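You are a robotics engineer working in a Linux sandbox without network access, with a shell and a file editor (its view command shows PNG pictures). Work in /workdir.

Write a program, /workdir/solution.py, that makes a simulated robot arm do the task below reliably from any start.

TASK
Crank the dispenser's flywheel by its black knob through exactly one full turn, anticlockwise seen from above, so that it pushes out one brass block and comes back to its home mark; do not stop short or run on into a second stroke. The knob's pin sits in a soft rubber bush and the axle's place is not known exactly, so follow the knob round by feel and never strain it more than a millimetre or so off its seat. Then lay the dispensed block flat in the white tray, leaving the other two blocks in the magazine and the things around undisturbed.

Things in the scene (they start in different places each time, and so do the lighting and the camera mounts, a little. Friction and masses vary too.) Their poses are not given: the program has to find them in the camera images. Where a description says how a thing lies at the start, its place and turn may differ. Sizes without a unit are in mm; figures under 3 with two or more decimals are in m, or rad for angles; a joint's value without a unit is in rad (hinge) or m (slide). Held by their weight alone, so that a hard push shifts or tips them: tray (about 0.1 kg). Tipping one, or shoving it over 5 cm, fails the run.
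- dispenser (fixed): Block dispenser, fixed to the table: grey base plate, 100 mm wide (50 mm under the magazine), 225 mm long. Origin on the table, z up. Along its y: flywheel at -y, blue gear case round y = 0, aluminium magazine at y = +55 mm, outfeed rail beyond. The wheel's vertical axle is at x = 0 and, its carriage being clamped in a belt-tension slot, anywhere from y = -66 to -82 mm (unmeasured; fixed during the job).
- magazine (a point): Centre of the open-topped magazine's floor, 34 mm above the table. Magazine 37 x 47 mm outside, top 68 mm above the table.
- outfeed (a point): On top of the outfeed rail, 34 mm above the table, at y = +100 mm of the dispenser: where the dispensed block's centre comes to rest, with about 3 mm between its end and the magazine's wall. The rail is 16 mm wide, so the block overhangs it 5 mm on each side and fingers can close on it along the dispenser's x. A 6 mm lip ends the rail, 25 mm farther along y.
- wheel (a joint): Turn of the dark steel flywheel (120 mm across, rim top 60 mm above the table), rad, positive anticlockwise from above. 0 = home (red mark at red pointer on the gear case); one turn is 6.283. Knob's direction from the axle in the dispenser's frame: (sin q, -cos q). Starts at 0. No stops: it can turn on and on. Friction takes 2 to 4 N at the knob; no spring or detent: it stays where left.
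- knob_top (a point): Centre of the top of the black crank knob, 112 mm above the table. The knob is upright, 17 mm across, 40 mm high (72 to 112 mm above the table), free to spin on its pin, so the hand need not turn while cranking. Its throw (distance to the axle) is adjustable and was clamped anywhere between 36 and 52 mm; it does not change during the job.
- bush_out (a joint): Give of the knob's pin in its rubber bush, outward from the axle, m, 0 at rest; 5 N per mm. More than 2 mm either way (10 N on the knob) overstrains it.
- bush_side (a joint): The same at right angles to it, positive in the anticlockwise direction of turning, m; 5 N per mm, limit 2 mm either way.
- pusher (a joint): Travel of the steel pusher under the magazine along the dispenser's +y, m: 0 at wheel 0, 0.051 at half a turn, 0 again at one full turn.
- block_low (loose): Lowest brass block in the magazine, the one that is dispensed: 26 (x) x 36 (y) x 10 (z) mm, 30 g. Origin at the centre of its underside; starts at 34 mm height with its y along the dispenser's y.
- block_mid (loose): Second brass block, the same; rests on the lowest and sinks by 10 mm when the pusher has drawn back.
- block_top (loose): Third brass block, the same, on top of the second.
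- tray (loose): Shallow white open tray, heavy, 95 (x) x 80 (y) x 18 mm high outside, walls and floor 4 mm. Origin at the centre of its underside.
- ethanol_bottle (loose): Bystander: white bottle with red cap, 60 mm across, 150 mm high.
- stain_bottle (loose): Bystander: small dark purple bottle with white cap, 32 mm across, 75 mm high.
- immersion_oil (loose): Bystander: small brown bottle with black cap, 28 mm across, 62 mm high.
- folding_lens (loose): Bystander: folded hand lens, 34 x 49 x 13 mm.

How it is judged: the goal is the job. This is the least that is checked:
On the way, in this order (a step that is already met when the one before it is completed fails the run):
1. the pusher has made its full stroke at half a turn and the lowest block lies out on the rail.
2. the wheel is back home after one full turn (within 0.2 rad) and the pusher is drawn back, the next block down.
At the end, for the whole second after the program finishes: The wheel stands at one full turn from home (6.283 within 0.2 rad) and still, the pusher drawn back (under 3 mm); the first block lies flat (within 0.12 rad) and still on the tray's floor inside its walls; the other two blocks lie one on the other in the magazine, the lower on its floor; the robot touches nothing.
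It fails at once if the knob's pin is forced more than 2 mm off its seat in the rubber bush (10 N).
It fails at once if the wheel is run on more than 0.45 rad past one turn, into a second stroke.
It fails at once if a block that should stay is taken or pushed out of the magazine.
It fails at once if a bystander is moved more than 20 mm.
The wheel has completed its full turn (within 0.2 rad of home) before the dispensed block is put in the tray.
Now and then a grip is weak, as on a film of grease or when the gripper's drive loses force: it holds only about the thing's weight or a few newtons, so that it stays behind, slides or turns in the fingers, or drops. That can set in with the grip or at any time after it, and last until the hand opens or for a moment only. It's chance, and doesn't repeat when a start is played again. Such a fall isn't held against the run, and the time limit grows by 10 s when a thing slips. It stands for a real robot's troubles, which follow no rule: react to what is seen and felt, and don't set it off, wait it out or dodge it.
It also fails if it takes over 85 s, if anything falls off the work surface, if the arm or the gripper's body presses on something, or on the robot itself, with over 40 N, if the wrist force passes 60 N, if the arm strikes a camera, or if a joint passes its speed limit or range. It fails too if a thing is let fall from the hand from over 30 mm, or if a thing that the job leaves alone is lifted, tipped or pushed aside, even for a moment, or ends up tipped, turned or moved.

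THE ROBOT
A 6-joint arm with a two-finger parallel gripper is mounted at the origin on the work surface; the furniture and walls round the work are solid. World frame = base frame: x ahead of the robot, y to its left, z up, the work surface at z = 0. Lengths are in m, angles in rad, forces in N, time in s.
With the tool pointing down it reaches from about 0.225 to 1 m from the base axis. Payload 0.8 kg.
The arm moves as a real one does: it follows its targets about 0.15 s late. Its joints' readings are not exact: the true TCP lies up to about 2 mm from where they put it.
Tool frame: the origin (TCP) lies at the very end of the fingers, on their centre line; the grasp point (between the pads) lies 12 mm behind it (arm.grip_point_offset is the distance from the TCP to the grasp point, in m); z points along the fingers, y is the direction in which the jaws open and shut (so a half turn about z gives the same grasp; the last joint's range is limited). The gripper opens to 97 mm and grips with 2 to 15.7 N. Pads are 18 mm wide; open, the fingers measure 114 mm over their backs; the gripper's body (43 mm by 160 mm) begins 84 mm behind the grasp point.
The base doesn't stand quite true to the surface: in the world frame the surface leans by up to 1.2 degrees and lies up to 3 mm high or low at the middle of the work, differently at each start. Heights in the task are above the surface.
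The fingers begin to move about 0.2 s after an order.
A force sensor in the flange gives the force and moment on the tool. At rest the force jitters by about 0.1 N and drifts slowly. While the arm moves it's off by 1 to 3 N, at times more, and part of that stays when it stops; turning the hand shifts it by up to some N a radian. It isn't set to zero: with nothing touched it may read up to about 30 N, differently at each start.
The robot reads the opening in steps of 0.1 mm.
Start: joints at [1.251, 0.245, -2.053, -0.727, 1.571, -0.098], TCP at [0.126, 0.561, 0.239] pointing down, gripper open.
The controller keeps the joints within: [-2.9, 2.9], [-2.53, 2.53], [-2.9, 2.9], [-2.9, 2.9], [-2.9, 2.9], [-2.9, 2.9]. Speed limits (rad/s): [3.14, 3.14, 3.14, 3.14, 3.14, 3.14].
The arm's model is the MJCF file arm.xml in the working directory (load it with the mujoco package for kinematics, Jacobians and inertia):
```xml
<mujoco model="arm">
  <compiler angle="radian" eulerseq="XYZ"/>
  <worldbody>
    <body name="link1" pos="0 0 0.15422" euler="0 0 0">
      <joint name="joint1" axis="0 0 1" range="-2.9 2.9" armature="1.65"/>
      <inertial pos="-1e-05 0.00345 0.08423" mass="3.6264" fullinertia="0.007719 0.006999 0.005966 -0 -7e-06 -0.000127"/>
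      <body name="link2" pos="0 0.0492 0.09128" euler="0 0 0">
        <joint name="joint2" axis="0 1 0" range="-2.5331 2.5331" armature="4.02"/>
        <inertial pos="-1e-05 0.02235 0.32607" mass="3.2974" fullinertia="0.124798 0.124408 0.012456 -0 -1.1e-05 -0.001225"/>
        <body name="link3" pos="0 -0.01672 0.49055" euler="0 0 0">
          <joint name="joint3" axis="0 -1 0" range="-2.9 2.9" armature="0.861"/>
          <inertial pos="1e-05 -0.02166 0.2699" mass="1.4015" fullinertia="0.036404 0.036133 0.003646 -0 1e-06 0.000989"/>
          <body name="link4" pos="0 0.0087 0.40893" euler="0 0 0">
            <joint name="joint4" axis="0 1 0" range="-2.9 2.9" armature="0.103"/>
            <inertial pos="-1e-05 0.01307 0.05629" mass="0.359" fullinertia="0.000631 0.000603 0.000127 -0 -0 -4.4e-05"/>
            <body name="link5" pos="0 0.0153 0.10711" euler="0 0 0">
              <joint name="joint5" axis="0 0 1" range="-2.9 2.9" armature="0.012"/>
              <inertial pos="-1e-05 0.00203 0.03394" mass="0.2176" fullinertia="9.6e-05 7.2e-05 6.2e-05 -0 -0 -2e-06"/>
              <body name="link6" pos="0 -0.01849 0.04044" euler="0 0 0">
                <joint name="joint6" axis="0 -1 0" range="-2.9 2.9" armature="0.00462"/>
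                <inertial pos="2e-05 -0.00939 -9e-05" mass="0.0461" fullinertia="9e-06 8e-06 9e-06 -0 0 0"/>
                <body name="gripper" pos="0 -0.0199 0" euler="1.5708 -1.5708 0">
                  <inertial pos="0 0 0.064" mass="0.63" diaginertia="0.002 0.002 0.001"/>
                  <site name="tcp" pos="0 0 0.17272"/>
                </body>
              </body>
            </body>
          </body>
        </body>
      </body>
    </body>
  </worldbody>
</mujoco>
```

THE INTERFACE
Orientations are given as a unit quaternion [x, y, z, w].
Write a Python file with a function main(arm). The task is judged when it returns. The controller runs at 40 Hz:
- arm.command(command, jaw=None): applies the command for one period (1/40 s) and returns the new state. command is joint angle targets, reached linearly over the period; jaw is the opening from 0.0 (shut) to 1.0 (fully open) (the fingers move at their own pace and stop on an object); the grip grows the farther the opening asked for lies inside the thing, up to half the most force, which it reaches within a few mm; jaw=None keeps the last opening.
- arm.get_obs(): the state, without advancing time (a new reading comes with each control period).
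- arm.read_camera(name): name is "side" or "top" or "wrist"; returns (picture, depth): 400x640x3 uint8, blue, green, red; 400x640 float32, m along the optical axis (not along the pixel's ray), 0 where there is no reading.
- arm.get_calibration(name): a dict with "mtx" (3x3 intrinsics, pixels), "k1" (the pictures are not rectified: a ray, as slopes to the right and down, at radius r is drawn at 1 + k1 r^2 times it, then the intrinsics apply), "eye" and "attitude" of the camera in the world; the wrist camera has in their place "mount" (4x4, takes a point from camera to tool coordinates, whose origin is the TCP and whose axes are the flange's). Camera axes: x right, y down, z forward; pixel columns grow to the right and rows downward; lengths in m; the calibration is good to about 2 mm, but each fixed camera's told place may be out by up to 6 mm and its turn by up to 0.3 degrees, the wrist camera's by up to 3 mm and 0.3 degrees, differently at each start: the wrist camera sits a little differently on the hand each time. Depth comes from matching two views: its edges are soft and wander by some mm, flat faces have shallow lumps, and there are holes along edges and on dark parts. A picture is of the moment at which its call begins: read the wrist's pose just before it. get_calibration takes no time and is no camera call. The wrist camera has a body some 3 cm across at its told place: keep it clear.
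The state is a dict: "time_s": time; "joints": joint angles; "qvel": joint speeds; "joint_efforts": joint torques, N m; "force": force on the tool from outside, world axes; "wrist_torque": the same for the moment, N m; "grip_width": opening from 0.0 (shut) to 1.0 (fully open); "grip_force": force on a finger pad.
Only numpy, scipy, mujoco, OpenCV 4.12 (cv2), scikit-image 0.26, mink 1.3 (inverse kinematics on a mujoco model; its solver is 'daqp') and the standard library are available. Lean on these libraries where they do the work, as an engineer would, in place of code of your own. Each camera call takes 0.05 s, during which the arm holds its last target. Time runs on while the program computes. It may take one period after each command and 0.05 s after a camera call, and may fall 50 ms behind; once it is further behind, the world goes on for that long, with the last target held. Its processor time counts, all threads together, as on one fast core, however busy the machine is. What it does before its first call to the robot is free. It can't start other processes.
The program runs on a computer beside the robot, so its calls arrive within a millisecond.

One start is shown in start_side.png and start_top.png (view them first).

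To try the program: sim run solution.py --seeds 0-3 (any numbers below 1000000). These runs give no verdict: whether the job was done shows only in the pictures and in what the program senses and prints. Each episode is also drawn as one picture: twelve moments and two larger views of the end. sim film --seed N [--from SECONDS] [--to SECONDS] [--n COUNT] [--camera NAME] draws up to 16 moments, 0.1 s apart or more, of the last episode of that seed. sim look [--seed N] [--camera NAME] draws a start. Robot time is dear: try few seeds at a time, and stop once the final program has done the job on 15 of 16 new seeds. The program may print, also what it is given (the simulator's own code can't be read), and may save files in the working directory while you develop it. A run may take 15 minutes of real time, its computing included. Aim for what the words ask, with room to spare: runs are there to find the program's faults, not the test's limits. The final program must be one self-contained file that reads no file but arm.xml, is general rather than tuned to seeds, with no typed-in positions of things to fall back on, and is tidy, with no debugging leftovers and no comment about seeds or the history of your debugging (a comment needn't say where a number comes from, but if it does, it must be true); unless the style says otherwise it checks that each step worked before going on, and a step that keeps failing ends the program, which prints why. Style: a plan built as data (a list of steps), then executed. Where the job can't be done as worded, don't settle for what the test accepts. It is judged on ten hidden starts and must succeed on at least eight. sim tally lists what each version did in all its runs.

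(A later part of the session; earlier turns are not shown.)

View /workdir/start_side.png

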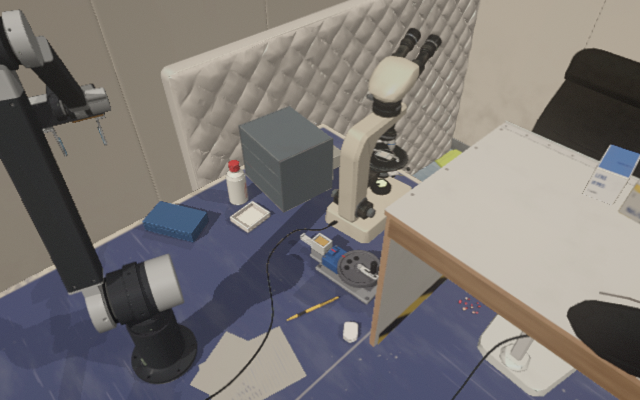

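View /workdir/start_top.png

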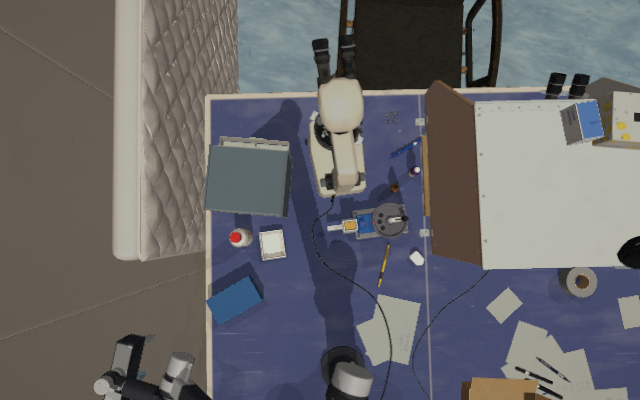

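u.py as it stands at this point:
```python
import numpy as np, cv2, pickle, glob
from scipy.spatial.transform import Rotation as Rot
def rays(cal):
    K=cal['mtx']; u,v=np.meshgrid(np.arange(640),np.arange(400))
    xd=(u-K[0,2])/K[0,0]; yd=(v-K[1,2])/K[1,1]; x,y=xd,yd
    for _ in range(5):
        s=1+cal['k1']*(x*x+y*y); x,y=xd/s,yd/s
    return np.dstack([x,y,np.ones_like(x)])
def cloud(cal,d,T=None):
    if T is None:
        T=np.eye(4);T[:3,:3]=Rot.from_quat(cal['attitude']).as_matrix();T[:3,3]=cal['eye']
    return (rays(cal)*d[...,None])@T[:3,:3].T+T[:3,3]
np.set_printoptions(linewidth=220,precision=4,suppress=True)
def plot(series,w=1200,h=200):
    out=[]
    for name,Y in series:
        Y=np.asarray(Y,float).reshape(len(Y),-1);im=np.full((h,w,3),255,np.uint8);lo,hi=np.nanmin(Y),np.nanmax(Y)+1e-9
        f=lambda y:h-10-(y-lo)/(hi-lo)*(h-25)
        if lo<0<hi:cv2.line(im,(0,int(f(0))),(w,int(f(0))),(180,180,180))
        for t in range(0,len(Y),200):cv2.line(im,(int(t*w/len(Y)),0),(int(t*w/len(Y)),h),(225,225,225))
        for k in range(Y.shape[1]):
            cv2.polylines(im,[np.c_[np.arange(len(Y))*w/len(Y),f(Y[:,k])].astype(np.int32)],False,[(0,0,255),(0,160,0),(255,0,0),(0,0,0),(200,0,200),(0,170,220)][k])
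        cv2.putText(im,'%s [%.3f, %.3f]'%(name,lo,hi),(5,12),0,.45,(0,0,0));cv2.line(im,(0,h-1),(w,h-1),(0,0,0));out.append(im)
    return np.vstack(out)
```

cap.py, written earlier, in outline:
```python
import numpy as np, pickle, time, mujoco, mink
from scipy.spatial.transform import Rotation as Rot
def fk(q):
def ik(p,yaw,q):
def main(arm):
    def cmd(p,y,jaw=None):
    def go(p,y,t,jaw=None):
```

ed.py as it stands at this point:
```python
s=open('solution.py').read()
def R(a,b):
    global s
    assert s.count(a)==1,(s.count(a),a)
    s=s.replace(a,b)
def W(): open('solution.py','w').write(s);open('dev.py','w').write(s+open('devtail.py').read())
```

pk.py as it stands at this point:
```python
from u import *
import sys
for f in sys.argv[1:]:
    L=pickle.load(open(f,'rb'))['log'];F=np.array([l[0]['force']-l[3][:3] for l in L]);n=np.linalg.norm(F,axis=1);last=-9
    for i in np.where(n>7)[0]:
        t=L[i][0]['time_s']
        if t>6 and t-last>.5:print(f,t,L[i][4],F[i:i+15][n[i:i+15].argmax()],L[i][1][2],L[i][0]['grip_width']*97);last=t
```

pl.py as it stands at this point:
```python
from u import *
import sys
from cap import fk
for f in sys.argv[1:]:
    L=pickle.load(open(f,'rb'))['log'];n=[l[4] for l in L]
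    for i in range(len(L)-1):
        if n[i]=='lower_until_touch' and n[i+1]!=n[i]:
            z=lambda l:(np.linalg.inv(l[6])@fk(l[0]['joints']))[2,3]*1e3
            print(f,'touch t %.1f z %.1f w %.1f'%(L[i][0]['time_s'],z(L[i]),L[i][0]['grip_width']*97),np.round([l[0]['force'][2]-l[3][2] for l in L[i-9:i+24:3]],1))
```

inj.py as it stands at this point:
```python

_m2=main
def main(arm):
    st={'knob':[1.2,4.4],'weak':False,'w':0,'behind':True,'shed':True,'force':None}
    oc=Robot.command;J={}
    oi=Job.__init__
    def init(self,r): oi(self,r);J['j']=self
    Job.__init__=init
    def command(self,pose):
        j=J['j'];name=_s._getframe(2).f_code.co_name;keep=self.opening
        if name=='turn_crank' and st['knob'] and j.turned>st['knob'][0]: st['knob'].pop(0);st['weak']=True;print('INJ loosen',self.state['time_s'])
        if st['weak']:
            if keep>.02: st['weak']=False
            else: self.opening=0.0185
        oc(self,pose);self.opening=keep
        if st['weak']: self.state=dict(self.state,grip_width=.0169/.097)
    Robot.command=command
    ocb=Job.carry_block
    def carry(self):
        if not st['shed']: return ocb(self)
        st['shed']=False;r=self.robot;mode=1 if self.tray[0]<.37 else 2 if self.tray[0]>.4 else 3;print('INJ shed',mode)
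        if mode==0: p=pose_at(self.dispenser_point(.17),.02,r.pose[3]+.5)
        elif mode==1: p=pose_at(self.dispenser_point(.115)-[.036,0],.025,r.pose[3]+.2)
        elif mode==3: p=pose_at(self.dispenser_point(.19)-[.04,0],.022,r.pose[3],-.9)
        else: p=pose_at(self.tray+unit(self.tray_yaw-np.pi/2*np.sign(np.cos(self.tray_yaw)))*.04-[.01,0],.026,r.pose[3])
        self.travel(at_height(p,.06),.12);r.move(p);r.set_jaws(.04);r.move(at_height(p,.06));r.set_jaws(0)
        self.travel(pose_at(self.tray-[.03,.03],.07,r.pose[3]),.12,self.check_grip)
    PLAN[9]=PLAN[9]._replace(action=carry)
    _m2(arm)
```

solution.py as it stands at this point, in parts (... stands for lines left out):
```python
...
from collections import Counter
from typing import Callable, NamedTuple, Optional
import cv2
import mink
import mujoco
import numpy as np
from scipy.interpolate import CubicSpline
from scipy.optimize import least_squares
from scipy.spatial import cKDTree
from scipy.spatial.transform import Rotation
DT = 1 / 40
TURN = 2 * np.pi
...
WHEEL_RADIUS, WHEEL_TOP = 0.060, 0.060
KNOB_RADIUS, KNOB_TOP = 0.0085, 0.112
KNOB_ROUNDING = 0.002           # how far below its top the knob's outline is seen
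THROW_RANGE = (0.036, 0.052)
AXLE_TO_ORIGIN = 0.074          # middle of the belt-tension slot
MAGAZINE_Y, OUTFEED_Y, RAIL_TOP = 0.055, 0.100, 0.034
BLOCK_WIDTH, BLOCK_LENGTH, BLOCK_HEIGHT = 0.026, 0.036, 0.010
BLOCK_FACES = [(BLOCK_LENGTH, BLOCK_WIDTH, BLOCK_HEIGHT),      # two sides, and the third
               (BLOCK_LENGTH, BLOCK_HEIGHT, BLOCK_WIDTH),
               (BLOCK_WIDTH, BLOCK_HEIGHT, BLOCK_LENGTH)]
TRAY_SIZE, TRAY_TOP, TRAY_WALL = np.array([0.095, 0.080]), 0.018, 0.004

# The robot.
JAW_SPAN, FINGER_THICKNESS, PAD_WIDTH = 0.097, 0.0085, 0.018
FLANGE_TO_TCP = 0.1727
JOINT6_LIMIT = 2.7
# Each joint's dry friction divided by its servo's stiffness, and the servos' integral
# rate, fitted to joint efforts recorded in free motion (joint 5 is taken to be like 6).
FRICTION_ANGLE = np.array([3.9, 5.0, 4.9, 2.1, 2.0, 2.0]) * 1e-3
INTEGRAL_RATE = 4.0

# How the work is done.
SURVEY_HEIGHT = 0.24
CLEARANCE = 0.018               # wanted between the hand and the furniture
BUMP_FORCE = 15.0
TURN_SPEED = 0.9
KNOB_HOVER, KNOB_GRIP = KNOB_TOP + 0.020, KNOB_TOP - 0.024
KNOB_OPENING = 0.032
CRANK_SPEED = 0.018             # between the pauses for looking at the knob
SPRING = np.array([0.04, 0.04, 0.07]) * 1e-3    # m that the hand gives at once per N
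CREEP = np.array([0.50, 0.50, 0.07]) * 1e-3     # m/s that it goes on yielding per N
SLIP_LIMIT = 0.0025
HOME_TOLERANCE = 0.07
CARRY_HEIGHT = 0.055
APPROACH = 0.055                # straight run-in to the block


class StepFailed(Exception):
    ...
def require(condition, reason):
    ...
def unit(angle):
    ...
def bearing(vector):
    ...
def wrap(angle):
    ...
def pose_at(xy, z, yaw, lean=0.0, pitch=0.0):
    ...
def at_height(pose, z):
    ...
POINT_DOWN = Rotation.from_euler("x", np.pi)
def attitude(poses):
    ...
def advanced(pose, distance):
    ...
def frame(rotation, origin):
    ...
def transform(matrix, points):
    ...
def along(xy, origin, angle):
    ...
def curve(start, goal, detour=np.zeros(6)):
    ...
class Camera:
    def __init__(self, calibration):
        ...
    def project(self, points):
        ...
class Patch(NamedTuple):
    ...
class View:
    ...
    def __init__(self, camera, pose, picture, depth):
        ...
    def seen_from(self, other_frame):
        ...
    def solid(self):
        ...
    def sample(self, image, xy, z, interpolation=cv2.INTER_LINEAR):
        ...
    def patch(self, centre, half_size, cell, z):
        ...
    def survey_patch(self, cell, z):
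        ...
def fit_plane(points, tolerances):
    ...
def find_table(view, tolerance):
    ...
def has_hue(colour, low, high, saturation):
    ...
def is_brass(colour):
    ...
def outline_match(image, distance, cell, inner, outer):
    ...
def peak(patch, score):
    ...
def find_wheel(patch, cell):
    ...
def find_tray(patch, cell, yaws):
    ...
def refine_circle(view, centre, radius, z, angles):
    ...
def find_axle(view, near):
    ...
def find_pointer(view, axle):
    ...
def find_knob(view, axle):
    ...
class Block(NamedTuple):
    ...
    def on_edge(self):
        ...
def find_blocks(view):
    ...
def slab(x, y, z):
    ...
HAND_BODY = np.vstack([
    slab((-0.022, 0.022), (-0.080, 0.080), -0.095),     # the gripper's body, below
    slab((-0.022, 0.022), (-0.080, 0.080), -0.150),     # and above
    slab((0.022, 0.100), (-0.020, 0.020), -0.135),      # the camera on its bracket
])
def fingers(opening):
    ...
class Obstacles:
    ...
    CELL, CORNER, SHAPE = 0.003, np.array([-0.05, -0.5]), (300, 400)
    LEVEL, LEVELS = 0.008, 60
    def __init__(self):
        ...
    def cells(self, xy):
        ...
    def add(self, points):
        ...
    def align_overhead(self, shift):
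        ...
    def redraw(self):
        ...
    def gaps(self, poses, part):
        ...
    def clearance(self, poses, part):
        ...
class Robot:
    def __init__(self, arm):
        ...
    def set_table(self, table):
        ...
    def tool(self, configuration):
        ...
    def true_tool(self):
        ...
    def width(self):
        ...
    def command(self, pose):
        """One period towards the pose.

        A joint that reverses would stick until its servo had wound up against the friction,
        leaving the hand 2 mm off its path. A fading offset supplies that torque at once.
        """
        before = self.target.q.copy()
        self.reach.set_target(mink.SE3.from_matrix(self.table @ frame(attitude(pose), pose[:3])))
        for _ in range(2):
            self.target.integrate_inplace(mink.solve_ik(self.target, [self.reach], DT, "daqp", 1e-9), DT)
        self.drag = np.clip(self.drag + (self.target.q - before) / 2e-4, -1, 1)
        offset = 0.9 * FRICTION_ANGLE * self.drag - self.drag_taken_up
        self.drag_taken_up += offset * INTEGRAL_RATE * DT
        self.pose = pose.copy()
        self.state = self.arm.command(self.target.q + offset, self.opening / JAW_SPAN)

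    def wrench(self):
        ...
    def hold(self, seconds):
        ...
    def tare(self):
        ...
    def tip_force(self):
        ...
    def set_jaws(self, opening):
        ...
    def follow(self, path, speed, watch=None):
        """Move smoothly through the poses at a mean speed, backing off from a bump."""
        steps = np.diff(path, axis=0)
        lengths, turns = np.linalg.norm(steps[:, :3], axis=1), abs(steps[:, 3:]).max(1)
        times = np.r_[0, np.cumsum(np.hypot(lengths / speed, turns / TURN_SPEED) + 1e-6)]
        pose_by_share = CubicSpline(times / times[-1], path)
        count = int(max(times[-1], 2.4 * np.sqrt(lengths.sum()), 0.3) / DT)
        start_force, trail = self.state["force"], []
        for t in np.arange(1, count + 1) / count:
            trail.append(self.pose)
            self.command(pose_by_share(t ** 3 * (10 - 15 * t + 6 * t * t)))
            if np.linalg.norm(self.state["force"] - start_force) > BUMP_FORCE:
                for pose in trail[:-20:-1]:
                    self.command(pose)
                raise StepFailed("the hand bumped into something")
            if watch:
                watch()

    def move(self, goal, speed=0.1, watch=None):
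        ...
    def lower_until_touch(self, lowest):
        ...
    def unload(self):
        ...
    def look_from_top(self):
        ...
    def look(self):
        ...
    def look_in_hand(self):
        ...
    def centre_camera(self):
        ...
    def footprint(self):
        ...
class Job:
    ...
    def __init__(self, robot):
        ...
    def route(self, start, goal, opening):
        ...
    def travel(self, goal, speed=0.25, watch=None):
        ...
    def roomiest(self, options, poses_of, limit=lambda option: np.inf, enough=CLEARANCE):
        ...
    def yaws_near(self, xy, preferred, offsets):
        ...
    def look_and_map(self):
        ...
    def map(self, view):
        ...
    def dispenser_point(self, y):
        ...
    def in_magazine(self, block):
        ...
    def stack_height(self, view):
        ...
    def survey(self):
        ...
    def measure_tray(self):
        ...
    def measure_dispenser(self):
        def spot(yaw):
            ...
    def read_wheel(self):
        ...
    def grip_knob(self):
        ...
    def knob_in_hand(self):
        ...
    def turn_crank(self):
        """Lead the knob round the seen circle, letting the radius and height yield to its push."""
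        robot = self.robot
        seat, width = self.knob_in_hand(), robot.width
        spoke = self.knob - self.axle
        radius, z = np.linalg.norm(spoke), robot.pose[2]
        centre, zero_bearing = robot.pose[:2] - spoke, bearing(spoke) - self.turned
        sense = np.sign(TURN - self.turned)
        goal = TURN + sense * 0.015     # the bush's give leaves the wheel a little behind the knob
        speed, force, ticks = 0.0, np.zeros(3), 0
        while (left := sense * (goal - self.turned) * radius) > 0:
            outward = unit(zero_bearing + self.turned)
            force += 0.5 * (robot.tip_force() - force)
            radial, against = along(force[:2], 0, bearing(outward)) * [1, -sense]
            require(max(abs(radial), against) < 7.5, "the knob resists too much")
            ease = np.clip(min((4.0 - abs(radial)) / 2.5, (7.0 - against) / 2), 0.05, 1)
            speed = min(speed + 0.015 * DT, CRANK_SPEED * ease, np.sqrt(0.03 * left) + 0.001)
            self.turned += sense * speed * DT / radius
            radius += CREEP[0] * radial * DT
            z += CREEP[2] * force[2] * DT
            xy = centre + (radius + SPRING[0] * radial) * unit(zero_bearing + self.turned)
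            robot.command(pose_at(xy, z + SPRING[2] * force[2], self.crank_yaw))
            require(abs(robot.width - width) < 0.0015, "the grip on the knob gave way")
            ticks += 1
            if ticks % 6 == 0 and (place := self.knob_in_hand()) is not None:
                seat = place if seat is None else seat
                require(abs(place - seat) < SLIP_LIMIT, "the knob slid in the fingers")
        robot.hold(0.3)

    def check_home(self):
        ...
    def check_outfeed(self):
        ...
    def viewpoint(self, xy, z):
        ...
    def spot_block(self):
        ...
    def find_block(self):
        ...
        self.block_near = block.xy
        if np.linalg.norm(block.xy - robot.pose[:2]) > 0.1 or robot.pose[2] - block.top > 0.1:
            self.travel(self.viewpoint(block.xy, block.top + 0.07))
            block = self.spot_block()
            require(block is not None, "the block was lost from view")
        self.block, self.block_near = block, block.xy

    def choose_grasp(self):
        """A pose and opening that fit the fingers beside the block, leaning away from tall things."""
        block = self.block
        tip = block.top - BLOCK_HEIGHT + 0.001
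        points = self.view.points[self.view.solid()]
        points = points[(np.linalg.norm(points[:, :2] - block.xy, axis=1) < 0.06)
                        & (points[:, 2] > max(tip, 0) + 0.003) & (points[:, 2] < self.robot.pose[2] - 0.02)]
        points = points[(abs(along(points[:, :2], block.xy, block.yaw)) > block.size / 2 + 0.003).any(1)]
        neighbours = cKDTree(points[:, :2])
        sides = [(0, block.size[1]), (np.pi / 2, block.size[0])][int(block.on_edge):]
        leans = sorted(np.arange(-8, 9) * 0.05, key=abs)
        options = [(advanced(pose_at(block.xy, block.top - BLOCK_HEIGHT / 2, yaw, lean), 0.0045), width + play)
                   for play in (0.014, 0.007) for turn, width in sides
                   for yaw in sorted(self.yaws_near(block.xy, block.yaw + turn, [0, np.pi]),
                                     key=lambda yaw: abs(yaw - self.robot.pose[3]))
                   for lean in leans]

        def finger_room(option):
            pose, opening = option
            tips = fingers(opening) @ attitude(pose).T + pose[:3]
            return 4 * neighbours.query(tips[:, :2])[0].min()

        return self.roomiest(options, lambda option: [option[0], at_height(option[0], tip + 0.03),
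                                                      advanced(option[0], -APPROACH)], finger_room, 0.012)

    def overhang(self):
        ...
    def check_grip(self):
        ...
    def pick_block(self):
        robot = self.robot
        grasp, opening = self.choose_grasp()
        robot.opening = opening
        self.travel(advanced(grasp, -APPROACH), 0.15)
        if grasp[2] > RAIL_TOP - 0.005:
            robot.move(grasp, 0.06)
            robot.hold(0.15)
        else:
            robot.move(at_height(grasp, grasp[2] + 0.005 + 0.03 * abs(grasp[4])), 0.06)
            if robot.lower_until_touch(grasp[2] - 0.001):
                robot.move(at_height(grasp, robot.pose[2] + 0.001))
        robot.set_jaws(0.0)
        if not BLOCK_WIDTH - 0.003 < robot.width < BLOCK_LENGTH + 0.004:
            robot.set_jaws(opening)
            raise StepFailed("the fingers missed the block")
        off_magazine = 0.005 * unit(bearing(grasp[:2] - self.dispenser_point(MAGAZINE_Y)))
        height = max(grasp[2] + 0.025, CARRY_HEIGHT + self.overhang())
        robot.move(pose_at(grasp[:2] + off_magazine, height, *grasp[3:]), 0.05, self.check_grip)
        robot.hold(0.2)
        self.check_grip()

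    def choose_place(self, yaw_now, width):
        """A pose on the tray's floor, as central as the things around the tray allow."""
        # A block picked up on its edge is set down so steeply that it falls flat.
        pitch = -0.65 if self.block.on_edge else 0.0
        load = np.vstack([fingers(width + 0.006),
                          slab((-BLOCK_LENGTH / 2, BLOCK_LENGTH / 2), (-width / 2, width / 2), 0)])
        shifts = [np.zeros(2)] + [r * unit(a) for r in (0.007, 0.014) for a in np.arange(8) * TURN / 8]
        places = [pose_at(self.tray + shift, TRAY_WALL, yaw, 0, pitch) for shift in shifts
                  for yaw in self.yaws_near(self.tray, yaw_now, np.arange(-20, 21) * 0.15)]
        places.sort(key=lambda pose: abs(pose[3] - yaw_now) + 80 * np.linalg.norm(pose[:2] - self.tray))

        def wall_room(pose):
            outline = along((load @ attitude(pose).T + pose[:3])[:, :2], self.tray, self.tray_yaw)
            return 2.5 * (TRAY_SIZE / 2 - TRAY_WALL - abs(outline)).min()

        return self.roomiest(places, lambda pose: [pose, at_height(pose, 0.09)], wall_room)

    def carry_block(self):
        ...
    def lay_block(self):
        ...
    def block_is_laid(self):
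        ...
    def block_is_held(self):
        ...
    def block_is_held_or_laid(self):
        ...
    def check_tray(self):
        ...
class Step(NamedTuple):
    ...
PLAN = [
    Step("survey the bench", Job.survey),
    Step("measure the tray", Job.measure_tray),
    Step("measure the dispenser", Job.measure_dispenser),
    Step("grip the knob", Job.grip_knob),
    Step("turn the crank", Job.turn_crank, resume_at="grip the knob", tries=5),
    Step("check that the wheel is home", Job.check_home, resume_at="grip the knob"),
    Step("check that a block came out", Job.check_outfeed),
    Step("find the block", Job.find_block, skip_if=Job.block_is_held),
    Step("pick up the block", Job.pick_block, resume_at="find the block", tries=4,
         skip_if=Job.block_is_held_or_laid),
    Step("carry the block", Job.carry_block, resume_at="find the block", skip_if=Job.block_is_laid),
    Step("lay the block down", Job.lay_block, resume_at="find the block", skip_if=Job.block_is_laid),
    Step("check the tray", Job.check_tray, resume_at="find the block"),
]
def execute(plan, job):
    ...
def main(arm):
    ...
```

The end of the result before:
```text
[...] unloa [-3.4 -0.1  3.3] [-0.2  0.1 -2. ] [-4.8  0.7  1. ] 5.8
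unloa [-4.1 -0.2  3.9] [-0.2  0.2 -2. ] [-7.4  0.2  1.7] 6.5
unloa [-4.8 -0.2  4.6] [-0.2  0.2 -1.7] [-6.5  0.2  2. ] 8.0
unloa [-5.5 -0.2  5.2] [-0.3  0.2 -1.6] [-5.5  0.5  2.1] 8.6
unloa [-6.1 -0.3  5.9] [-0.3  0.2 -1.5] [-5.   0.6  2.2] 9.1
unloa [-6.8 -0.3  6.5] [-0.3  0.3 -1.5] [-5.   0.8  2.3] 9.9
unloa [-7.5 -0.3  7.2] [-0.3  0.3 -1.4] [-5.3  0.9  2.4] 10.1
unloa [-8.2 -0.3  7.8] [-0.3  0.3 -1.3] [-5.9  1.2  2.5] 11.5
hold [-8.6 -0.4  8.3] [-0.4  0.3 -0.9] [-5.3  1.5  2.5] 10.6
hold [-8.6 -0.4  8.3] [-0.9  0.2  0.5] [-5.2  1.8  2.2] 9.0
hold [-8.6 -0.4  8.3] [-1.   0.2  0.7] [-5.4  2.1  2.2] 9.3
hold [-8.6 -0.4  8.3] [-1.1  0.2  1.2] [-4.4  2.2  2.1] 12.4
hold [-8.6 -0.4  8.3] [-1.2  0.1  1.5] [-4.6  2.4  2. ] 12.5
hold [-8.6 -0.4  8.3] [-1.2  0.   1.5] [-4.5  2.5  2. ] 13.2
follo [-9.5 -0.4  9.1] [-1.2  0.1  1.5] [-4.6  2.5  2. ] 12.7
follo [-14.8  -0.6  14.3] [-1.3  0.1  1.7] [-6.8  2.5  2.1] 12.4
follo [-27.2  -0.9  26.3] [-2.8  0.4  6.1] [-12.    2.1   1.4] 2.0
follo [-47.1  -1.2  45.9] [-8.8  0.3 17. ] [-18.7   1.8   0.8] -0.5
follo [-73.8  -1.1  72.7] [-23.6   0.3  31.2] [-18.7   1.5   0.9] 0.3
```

```bash
cd /workdir; cat > idn2.py <<'E'
from u import *
from cap import fk,m,d
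import mujoco,sys,solution as S
from scipy.signal import lfilter
from scipy.ndimage import uniform_filter1d as uf
KP=np.array([1167,2000,732,395]);KD=np.array([108,145,35,2.5]);rows=[];Sx=[]
for f in sys.argv[1:]:
    L=pickle.load(open(f,'rb'))['log'];t=np.array([l[0]['time_s'] for l in L]);q=np.array([l[0]['joints'] for l in L]);v=np.array([l[0]['qvel'] for l in L]);e=np.array([l[0]['joint_efforts'] for l in L])
    F=np.linalg.norm([l[0]['force']-l[3][:3] for l in L],axis=1);c=[];dr=np.zeros(6);tk=np.zeros(6);pq=L[0][2]
    for i,l in enumerate(L):
        dr=np.clip(dr+(l[2]-pq)/2e-4,-1,1);pq=l[2];o=.9*S.FRICTION_ANGLE*dr-tk;tk=tk+o*.1;c.append(l[2]+o)
        d.qpos[:]=q[i];mujoco.mj_forward(m,d);e[i]-=d.qfrc_bias
    c=np.array(c);tc=np.c_[t-.0249,t].ravel();cc=np.stack([np.vstack([c[:1],c[:-1]]),c],1).reshape(-1,6)
    tt=np.arange(0,t[-1],.001);a=np.exp(-.001/.096);n=np.array([l[4] for l in L]);I=[];X=[]
    for j in range(4):
        r=np.interp(tt-.045,tc,cc[:,j]);r=lfilter([1-a],[1,-a],r-r[0])+r[0];G=lambda y:np.interp(t,tt,y)
        I.append(e[:,j]-KP[j]*(G(r)-q[:,j])-KD[j]*(G(np.gradient(r,.001))-v[:,j]));X.append(G(np.cumsum(r-np.interp(tt,t,q[:,j]))*.001)*4*KP[j])
    I=np.array(I).T;X=np.array(X).T;k=np.isin(n,['turn_crank','grip_knob','unload'])
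    I=uf(I,5,axis=0);X=uf(X,5,axis=0)
    for i in range(10,len(L)-12,4):
        if k[i-3:i+11].all():
            for j in (0,1,3):rows.append([j,F[i:i+8].mean(),(X[i+8,j]-X[i,j])/KP[j]*1e3,(I[i+8,j]-I[i,j])/KP[j]*1e3])
    if f in sys.argv[-2:]:Sx+=[('F',F[k]),('I',I[k]),('X-I',(X-I)[k]-(X-I)[k][0])]
R=np.array(rows)
for lo,hi in ((0,1),(1,2),(2,3),(3,3.5),(3.5,4),(4,4.5),(4.5,5),(5,6),(6,8),(8,20)):
    o=[]
    for j in (0,1,3):
        x=R[(R[:,0]==j)&(R[:,1]>lo)&(R[:,1]<hi)];o.append('%.2f (%d)'%((x[:,2]@x[:,3])/(x[:,2]@x[:,2]),len(x)))
    print(lo,hi,o)
cv2.imwrite('m2.png',plot(Sx))
E
python idn2.py $(ls d/r_*|tail -18) d/r_1799215722503.pkl d/r_1799216205444.pkl
```

View /workdir/m2.png

```text
0 1 ['1.00 (408)', '1.02 (408)', '0.98 (408)']
1 2 ['1.00 (197)', '1.03 (197)', '0.96 (197)']
2 3 ['1.00 (959)', '1.02 (959)', '0.96 (959)']
3 3.5 ['1.00 (1009)', '1.02 (1009)', '0.94 (1009)']
3.5 4 ['1.00 (729)', '1.02 (729)', '0.97 (729)']
4 4.5 ['0.90 (241)', '0.98 (241)', '0.92 (241)']
4.5 5 ['0.62 (74)', '0.91 (74)', '0.75 (74)']
5 6 ['0.16 (54)', '0.59 (54)', '0.38 (54)']
6 8 ['0.01 (78)', '0.04 (78)', '0.07 (78)']
8 20 ['0.00 (31)', '0.04 (31)', '0.20 (31)']
```

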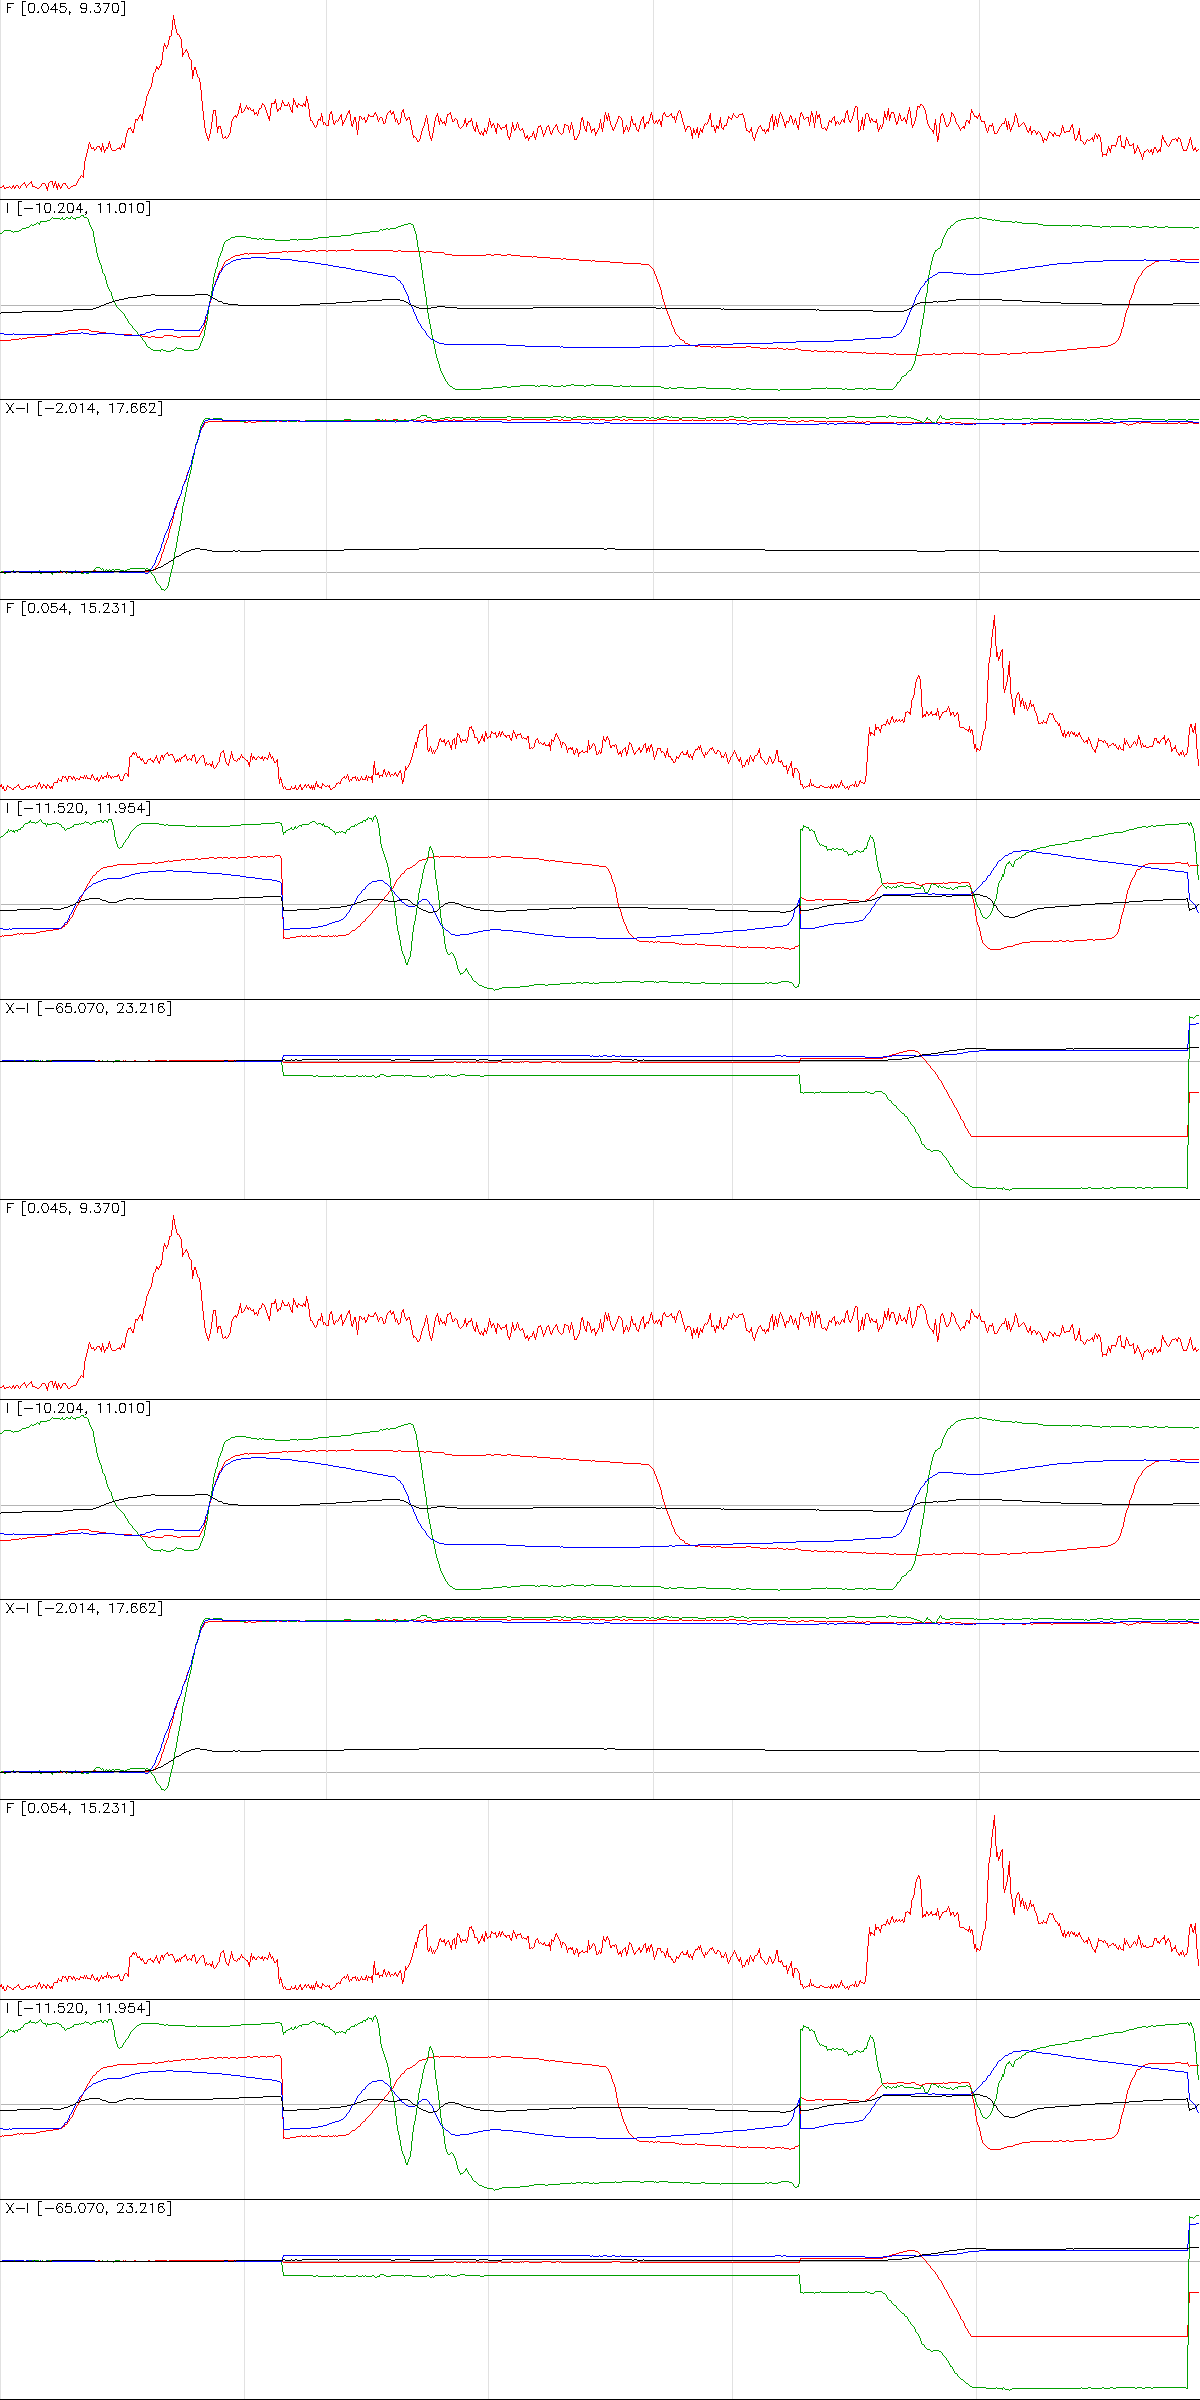

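```bash
cd /workdir; python - <<'E'
s=open('idn2.py').read()
s=s[:s.index("    for i in range(10")]
s=s.replace("I=[];X=[]","I=[];X=[];E=[]").replace("        I.append(","        E.append(G(r)-q[:,j]);I.append(")
s+='''    E=np.array(E).T;Fv=np.array([l[0]['force']-l[3][:3] for l in L])
    for i in range(10,len(L)-12,3):
        if k[i-3:i+9].all() and F[i-1:i+6].min()>5.3:
            d.qpos[:]=q[i+2];mujoco.mj_forward(m,d);Jp=np.zeros((3,6));mujoco.mj_jacSite(m,d,Jp,None,0);Fm=Fv[i:i+5].mean(0);tau=Fm@Jp
            dx=(X[i+4]-X[i])/KP*1e3;di=(I[i+4]-I[i])/KP*1e3
            if abs(dx).max()>.4: print(f[-10:-4],t[i].round(1),Fm.round(1),'F.e %.1f'%(Fm@Jp[:,:4]@E[i+2]*1e3),'tau',tau[:4].round(1),'dx',dx.round(1),'di',di.round(1))
'''
open('idn3.py','w').write(s)
E
python idn3.py $(ls d/r_*|tail -20) | awk 'NR%2' | head -70
```

```text
722503 9.2 [ 0.5 -0.   6.2] F.e 14.8 tau [ 0.1 -3.3  2.1 -1. ] dx [ 0.6 -0.7  2.4  0.6] di [-0.1 -0.1  0.3 -0.1]
722503 9.4 [ 0.6 -0.1  7.5] F.e 8.2 tau [ 0.1 -4.   2.6 -1.2] dx [2.  0.2 2.6 0.9] di [ 0.2 -0.1 -0.  -0. ]
722503 9.6 [ 0.7 -0.1  8.7] F.e -7.1 tau [ 0.1 -4.6  3.  -1.4] dx [2.  2.  2.6 1.3] di [-0.1  0.2 -0.1 -0. ]
722503 9.8 [-0.   0.4  7.5] F.e -2.7 tau [ 0.2 -3.9  2.1 -1. ] dx [1.8 1.8 2.8 0.9] di [ 0.  -0.1 -0.   0.1]
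722503 10.0 [-0.3  1.   6.3] F.e 0.4 tau [ 0.4 -3.2  1.4 -0.7] dx [2.1 1.7 3.4 0.4] di [-0.   0.1 -0.1  0.1]
826252 9.3 [ 0.4 -0.2  7.1] F.e 8.2 tau [ 0.  -3.9  2.4 -1.1] dx [ 2.1 -0.7  2.   1.6] di [-0.   0.1 -0.1 -0.1]
826252 9.5 [0.2 0.2 6.7] F.e -5.8 tau [ 0.1 -3.5  2.  -1. ] dx [1.9 1.4 1.9 1.4] di [0.  0.2 0.1 0. ]
826252 9.7 [-0.5  0.5  6.2] F.e -4.0 tau [ 0.1 -3.2  1.4 -0.8] dx [2.  1.7 2.2 1.1] di [-0.  -0.1 -0.   0.1]
032831 9.3 [ 0.6 -0.4  7. ] F.e 14.1 tau [-0.1 -3.8  2.5 -1.2] dx [ 0.7 -1.   1.6  1.2] di [ 0.  -0.   0.  -0.1]
032831 9.5 [ 0.6 -0.4  8.4] F.e 2.9 tau [-0.1 -4.6  2.9 -1.4] dx [0.8 0.6 1.8 1.6] di [-0.   0.   0.  -0.1]
032831 9.7 [ 0.6 -0.4  9.9] F.e -11.5 tau [-0.1 -5.3  3.3 -1.6] dx [1.  1.8 2.4 1.9] di [ 0.  -0.1 -0.  -0. ]
032831 9.9 [-0.1  0.5  8.8] F.e -2.4 tau [ 0.2 -4.6  2.4 -1.2] dx [1.5 1.3 2.8 1.5] di [ 0.  -0.   0.   0.1]
032831 10.1 [-1.4  0.1  7.8] F.e -1.3 tau [-0.2 -3.9  1.5 -0.9] dx [1.9 1.2 3.5 0.9] di [-0.1  0.1 -0.1  0.1]
032831 45.1 [-5.1  0.3  9.7] F.e 27.6 tau [ 0.7 -3.6 -1.4 -0.5] dx [-0.2 -2.4 -1.8  1.7] di [-0.1 -1.1 -0.4 -0. ]
032831 45.2 [-4.7  0.4 10.9] F.e 31.1 tau [ 0.8 -4.4 -0.9 -0.8] dx [-0.2 -2.9 -1.7  2.2] di [ 0.   0.2  0.1 -0. ]
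032831 45.4 [-4.3  0.2 11.6] F.e 29.6 tau [ 0.6 -4.8 -0.6 -1. ] dx [-0.2 -2.9 -1.1  2.3] di [ 0.   0.   0.  -0.1]
034623 50.6 [0.2 1.1 7.5] F.e 14.8 tau [ 0.4 -3.7  1.7 -1.2] dx [-0.  -3.  -1.4  2.6] di [-0.  -0.1  0.  -0.1]
034623 50.7 [0.4 0.9 8.9] F.e 17.4 tau [ 0.3 -4.4  2.  -1.4] dx [-0.  -3.2 -1.4  3. ] di [ 0.   0.1  0.  -0.1]
034623 50.8 [ 0.6  1.1 10.2] F.e 19.0 tau [ 0.3 -5.1  2.3 -1.7] dx [-0.  -3.1 -1.3  3.2] di [ 0.   0.   0.  -0.1]
205444 34.4 [-0.2  0.3  6.1] F.e 9.4 tau [ 0.1 -2.5  1.3 -0.8] dx [ 0.7 -1.4  0.3  0.4] di [-0.1 -0.  -0.   0. ]
205444 34.6 [-0.1  0.3  6.1] F.e 6.7 tau [ 0.1 -2.5  1.4 -0.8] dx [ 0.6 -1.1  0.1  0.5] di [ 0.   0.1  0.  -0. ]
205444 34.7 [-0.2  0.4  6.3] F.e 6.4 tau [ 0.1 -2.6  1.3 -0.8] dx [ 0.5 -1.4 -0.   0.7] di [-0.1 -0.2  0.  -0. ]
205444 34.9 [-0.   0.   7.5] F.e 8.2 tau [ 0.  -3.2  1.8 -1.1] dx [-0.1 -1.8 -0.1  1.1] di [ 0.1 -0.   0.1 -0.2]
205444 35.1 [0.1 0.1 9.4] F.e 14.0 tau [ 0.  -4.   2.3 -1.4] dx [-2.1 -2.3  0.   1.5] di [-0.1  0.1  0.  -0. ]
205444 35.3 [ 1.  -0.4  6.6] F.e 5.8 tau [-0.  -2.9  2.2 -1.2] dx [-2.3 -1.   0.1  0.7] di [ 0.1 -0.1 -0.   0.1]
205444 35.5 [ 1.3 -0.6  6.5] F.e -2.6 tau [-0.  -3.   2.4 -1.2] dx [-2.7  0.1  0.2  0.8] di [-0. -0. -0. -0.]
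205444 35.7 [0.9 0.  6.5] F.e 2.8 tau [ 0.1 -2.9  2.1 -1.1] dx [-3.4 -1.1  0.1  1.1] di [0.1 0.  0.  0.1]
205444 35.9 [1.4 2.2 6.5] F.e 1.9 tau [ 1.1 -2.8  1.7 -1. ] dx [-3.7 -2.   0.2  1. ] di [ 0.1  0.1 -0.1 -0. ]
205444 36.1 [1.1 2.7 5.9] F.e -3.2 tau [ 1.2 -2.5  1.2 -0.8] dx [-3.9 -1.4  0.4  0.9] di [-0.   0.2 -0.   0. ]
205444 36.3 [0.1 2.5 4.8] F.e -3.8 tau [ 1.  -1.9  0.5 -0.4] dx [-3.9 -1.   0.6  0.7] di [ 0.1  0.  -0.   0. ]
205444 37.1 [  2.    3.3 -13. ] F.e -7.7 tau [ 1.7  5.5 -3.2  1.9] dx [-0.1  0.9  1.4 -2.2] di [-0.   0.9  1.3 -1.9]
205444 37.3 [ -0.1   3.4 -11.3] F.e -5.5 tau [ 1.3  5.1 -4.   2. ] dx [ 0.1  0.9  0.9 -1.8] di [ 0.2  1.   1.  -2. ]
205444 37.5 [-1.4  3.4 -9. ] F.e 0.1 tau [ 1.1  4.3 -4.   1.9] dx [ 0.2  0.3  0.4 -0.3] di [ 0.2  0.7  0.4 -0.3]
205444 37.8 [-3.   2.7 -7. ] F.e 3.9 tau [ 0.5  3.6 -4.1  1.8] dx [0.1 0.3 0.1 0.7] di [0.1 0.2 0.1 0.7]
205444 38.0 [-3.2  2.4 -6.2] F.e 4.2 tau [ 0.3  3.3 -4.   1.7] dx [ 0.1  0.2 -0.   0.9] di [0.1 0.3 0.  0.8]
205444 38.2 [-3.2  2.5 -6.1] F.e 3.0 tau [ 0.4  3.3 -4.   1.7] dx [ 0.   0.1 -0.1  0.5] di [ 0.   0.1 -0.1  0.5]
210726 9.5 [ 1.5 -0.5  6.8] F.e -4.6 tau [ 0.1 -3.8  2.9 -1.3] dx [0.8 1.7 1.6 1. ] di [-0.  -0.1 -0.1 -0.1]
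210726 56.7 [-5.9  0.1  8.5] F.e 19.2 tau [ 0.2 -2.4 -2.5  0.2] dx [-0.  -2.1 -0.7  1.3] di [-0.  -0.8 -0.2 -0.2]
210726 56.8 [-5.3  0.2  9.4] F.e 27.3 tau [ 0.3 -2.9 -1.9 -0. ] dx [-0.2 -2.9 -1.2  2. ] di [ 0.   0.2  0.1 -0. ]
210726 57.0 [-4.8  0.2 10.1] F.e 27.4 tau [ 0.2 -3.4 -1.5 -0.2] dx [-0.3 -2.9 -1.2  2.2] di [-0.   0.1  0.  -0.1]
228456 55.4 [-1.8 -0.9  5.7] F.e 13.7 tau [-0.2 -2.4 -0.3 -0.9] dx [-0.2 -2.7 -1.8  2.3] di [ 0.1 -1.3 -0.4 -0.1]
228456 55.6 [-1.2 -0.8  6.9] F.e 17.7 tau [-0.3 -3.2  0.2 -1.2] dx [-0.1 -3.4 -1.8  2.7] di [ 0.   0.2  0.1 -0. ]
228456 55.7 [-1.3 -1.1  7.6] F.e 18.9 tau [-0.4 -3.5  0.2 -1.3] dx [-0.  -3.3 -1.3  2.9] di [-0.   0.   0.1 -0.1]
```

```bash
cd /workdir; python - <<'E'
from ed import *
R('''        self.drag_taken_up += offset * INTEGRAL_RATE * DT
''','''        if self.tip_force()[2] < INTEGRAL_HOLD:
            self.drag_taken_up += offset * INTEGRAL_RATE * DT
''')
R("INTEGRAL_RATE = 4.0\n","INTEGRAL_RATE = 4.0\nINTEGRAL_HOLD = 4.8             # the servos stop integrating while the hand presses this hard\n")
R("SLIP_LIMIT =","KNOB_LIFT = np.array([0, 0, 1.0])               # a light pull keeps clear of INTEGRAL_HOLD\nSLIP_LIMIT =")
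R("force += 0.5 * (robot.tip_force() - force)","force += 0.5 * (robot.tip_force() + KNOB_LIFT - force)")
R("abs(steps[:, 3:]).max(1)","abs(steps[:, 3:]) @ JOINT_TRAVEL")
R("JOINT6_LIMIT = 2.7\n","JOINT6_LIMIT = 2.7\nJOINT_TRAVEL = np.array([1.0, 2.3, 2.3])        # of the busiest joint per rad of yaw, lean, pitch\n")
R("leans = sorted(np.arange(-8, 9) * 0.05, key=abs)","steepest = 0.4 if self.block_is_raised() else 0.1     # or a finger would meet the table first\n        leans = sorted(np.arange(-steepest, steepest + 0.01, 0.05), key=abs)")
R("if grasp[2] > RAIL_TOP - 0.005:","if self.block_is_raised():")
R('''    def choose_grasp(self):''','''    def block_is_raised(self):
        return self.block.top > RAIL_TOP

    def choose_grasp(self):''')
R('''            if robot.lower_until_touch(grasp[2] - 0.001):
                robot.move(at_height(grasp, robot.pose[2] + 0.001))
''','''            robot.lower_until_touch(grasp[2] - 0.001)
''')
R("pitch = -0.65 if","pitch = -0.5 if")
W()
E
python - <<'E'
s=open('inj.py').read()
s=s.replace("[1.2,4.4]","[4.4] if True else []").replace("mode=1 if self.tray[0]<.37 else 2 if self.tray[0]>.4 else 3","mode=1 if self.tray[0]<.37 else 3")
s=s.replace("p=pose_at(self.dispenser_point(.19)-[.04,0],.022,r.pose[3],-.9)","p=pose_at(self.dispenser_point(.16)-[.05,0],.03,r.pose[3],0,-1.0)")
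s=s.replace("r.move(p);r.set_jaws(.04);r.move(at_height(p,.06));","r.move(p);r.set_jaws(.04);r.move(at_height(p,.075));")
open('inj.py','w').write(s)
E
cat dev.py inj.py > devi.py; sim run devi.py --seeds 24-25 | sed -e 's/np.float64//g' -e 's/array//g' | tee last.txt; F=$(ls d/r_*|tail -2); python an.py $F;python pk.py $F; python pl.py $F
```

```text
seed 24: ran (62.73 s, 0.35 s of it while the program computed)
  peaks (forces smoothed over 0.04 s; joint_speed as a share of its limit): {'wrist_N': 11.55, 'joint_speed': 0.53}
  printed:
      0.0 s  done: survey the bench
      2.1 s  done: measure the tray
      4.1 s  done: measure the dispenser
      8.9 s  done: grip the knob
    INJ loosen 24.875
     25.3 s  could not turn the crank: the knob slid in the fingers
     30.3 s  done: grip the knob
     38.5 s  done: turn the crank
     39.9 s  done: check that the wheel is home
     41.3 s  done: check that a block came out
     41.8 s  done: find the block
     44.5 s  done: pick up the block
    INJ shed 1
     47.1 s  could not carry the block: the block slipped from the fingers
     47.8 s  done: find the block
     53.9 s  done: pick up the block
     55.7 s  done: carry the block
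     60.9 s  done: lay the block down
     61.3 s  done: check the tray
    The wheel is home and the block lies in the tray.
    axle [ 0.4917 -0.1558] home 1.5799703813400068 knob [ 0.4923 -0.202 ] turned 6.286528792733651 yaw 1.5799703813400068 tray [0.363  0.2325] Block(xy=([0.3656, 0.2337]), top=(0.015112371820402698), yaw=(1.9074408942640102), size=([0.0351, 0.0258]), tilt=(0.0016451823717575794)) ['measure_dispenser 83', 'measure_dispenser 35', 'viewpoint 35', 'choose_grasp 13', '[ 0.491  0.02   0.037  1.583 -0.     0.     0.039]', 'choose_grasp 39', '[0.451 0.035 0.002 0.184 0.    0.    0.051]', 'choose_place 45']
    d/r_1799216466622.pkl
seed 25: ran (48.28 s, 0.23 s of it while the program computed)
  peaks (forces smoothed over 0.04 s; joint_speed as a share of its limit): {'wrist_N': 44.83, 'joint_speed': 0.42}
  printed:
      0.0 s  done: survey the bench
      2.2 s  done: measure the tray
      4.2 s  done: measure the dispenser
      8.9 s  done: grip the knob
    INJ loosen 23.4083
     23.7 s  could not turn the crank: the knob slid in the fingers
     28.7 s  done: grip the knob
     36.1 s  done: turn the crank
     37.5 s  done: check that the wheel is home
     39.0 s  done: check that a block came out
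     39.5 s  done: find the block
     42.2 s  done: pick up the block
    INJ shed 3
     46.0 s  could not carry the block: the hand bumped into something
     46.1 s  could not carry the block: the hand bumped into something
     47.0 s  could not carry the block: the hand bumped into something
    Giving up after 3 tries to carry the block.
    axle [ 0.4318 -0.1757] home 1.5205873045117855 knob [ 0.4293 -0.2178] turned 6.274437938517303 yaw 1.520587304511786 tray [0.4245 0.227 ] Block(xy=([ 0.4411, -0.0077]), top=(0.04532542545066091), yaw=(1.5275401991053936), size=([0.0352, 0.0254]), tilt=(0.003747517965062311)) ['measure_dispenser 118', 'measure_dispenser 66', 'viewpoint 70', 'choose_grasp 61', '[ 0.441 -0.008  0.036  1.528 -0.     0.     0.039]', 'choose_place 20', 'choose_place 20']
    d/r_1799216447634.pkl
seed 24 drawn, picture: /workdir/pics/film_31_24.png
seed 25 drawn, picture: /workdir/pics/film_31_25.png
2 run
d/r_1799216447634.pkl r seen 42.3 felt 41.9 centre err [-0.1836 -0.3056] max rad/tan [2.5837 3.6929] Fz 7.650865933532418 inhand 0 111 5.894179455935955 9.562487713992596 grip 7.851099818944931 16.91271748135874
d/r_1799216466622.pkl r seen 46.1 felt 46.2 centre err [0.6258 0.2962] max rad/tan [1.6533 3.4314] Fz 6.168616811031159 inhand 0 123 6.14701583981514 11.91265694797039 grip 7.850669324398041 16.91271748135874
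d/r_1799216447634.pkl 9.0583 turn_crank [0.5169 0.6896 6.9838] 0.08926281752822993 16.91271748135874
d/r_1799216447634.pkl 29.3333 turn_crank [ 1.5485  2.1992 -7.6509] 0.08798919180503227 16.91271748135874
d/r_1799216447634.pkl 45.2833 hold [-16.6537  17.9341  39.3298] 0.030000000000000002 25.92359154929577
d/r_1799216447634.pkl 45.8083 follow [-13.8956  13.4555  36.0014] 0.040582142912141135 36.5980115990058
d/r_1799216447634.pkl 46.3333 follow [-7.9411 12.406  32.5486] 0.03000749875970997 39.925103562551776
d/r_1799216447634.pkl 46.8583 follow [-6.2597  5.2808 27.8989] 0.029999921077229697 39.925103562551776
d/r_1799216466622.pkl 52.0833 lower_until_touch [-6.2745  0.63   11.702 ] 0.0017849500244334748 50.87678127589063
d/r_1799216466622.pkl touch t 52.1 z 2.8 w 50.9 [ 0.9  1.3  1.4  8.1 11.4  6.1  1.1  0.7  0.7  0.8  0.8]
d/r_1799216466622.pkl touch t 59.3 z 7.3 w 36.0 [1.  1.5 1.5 5.1 5.7 3.5 0.5 0.5 0.3 0.1 0.3]
```

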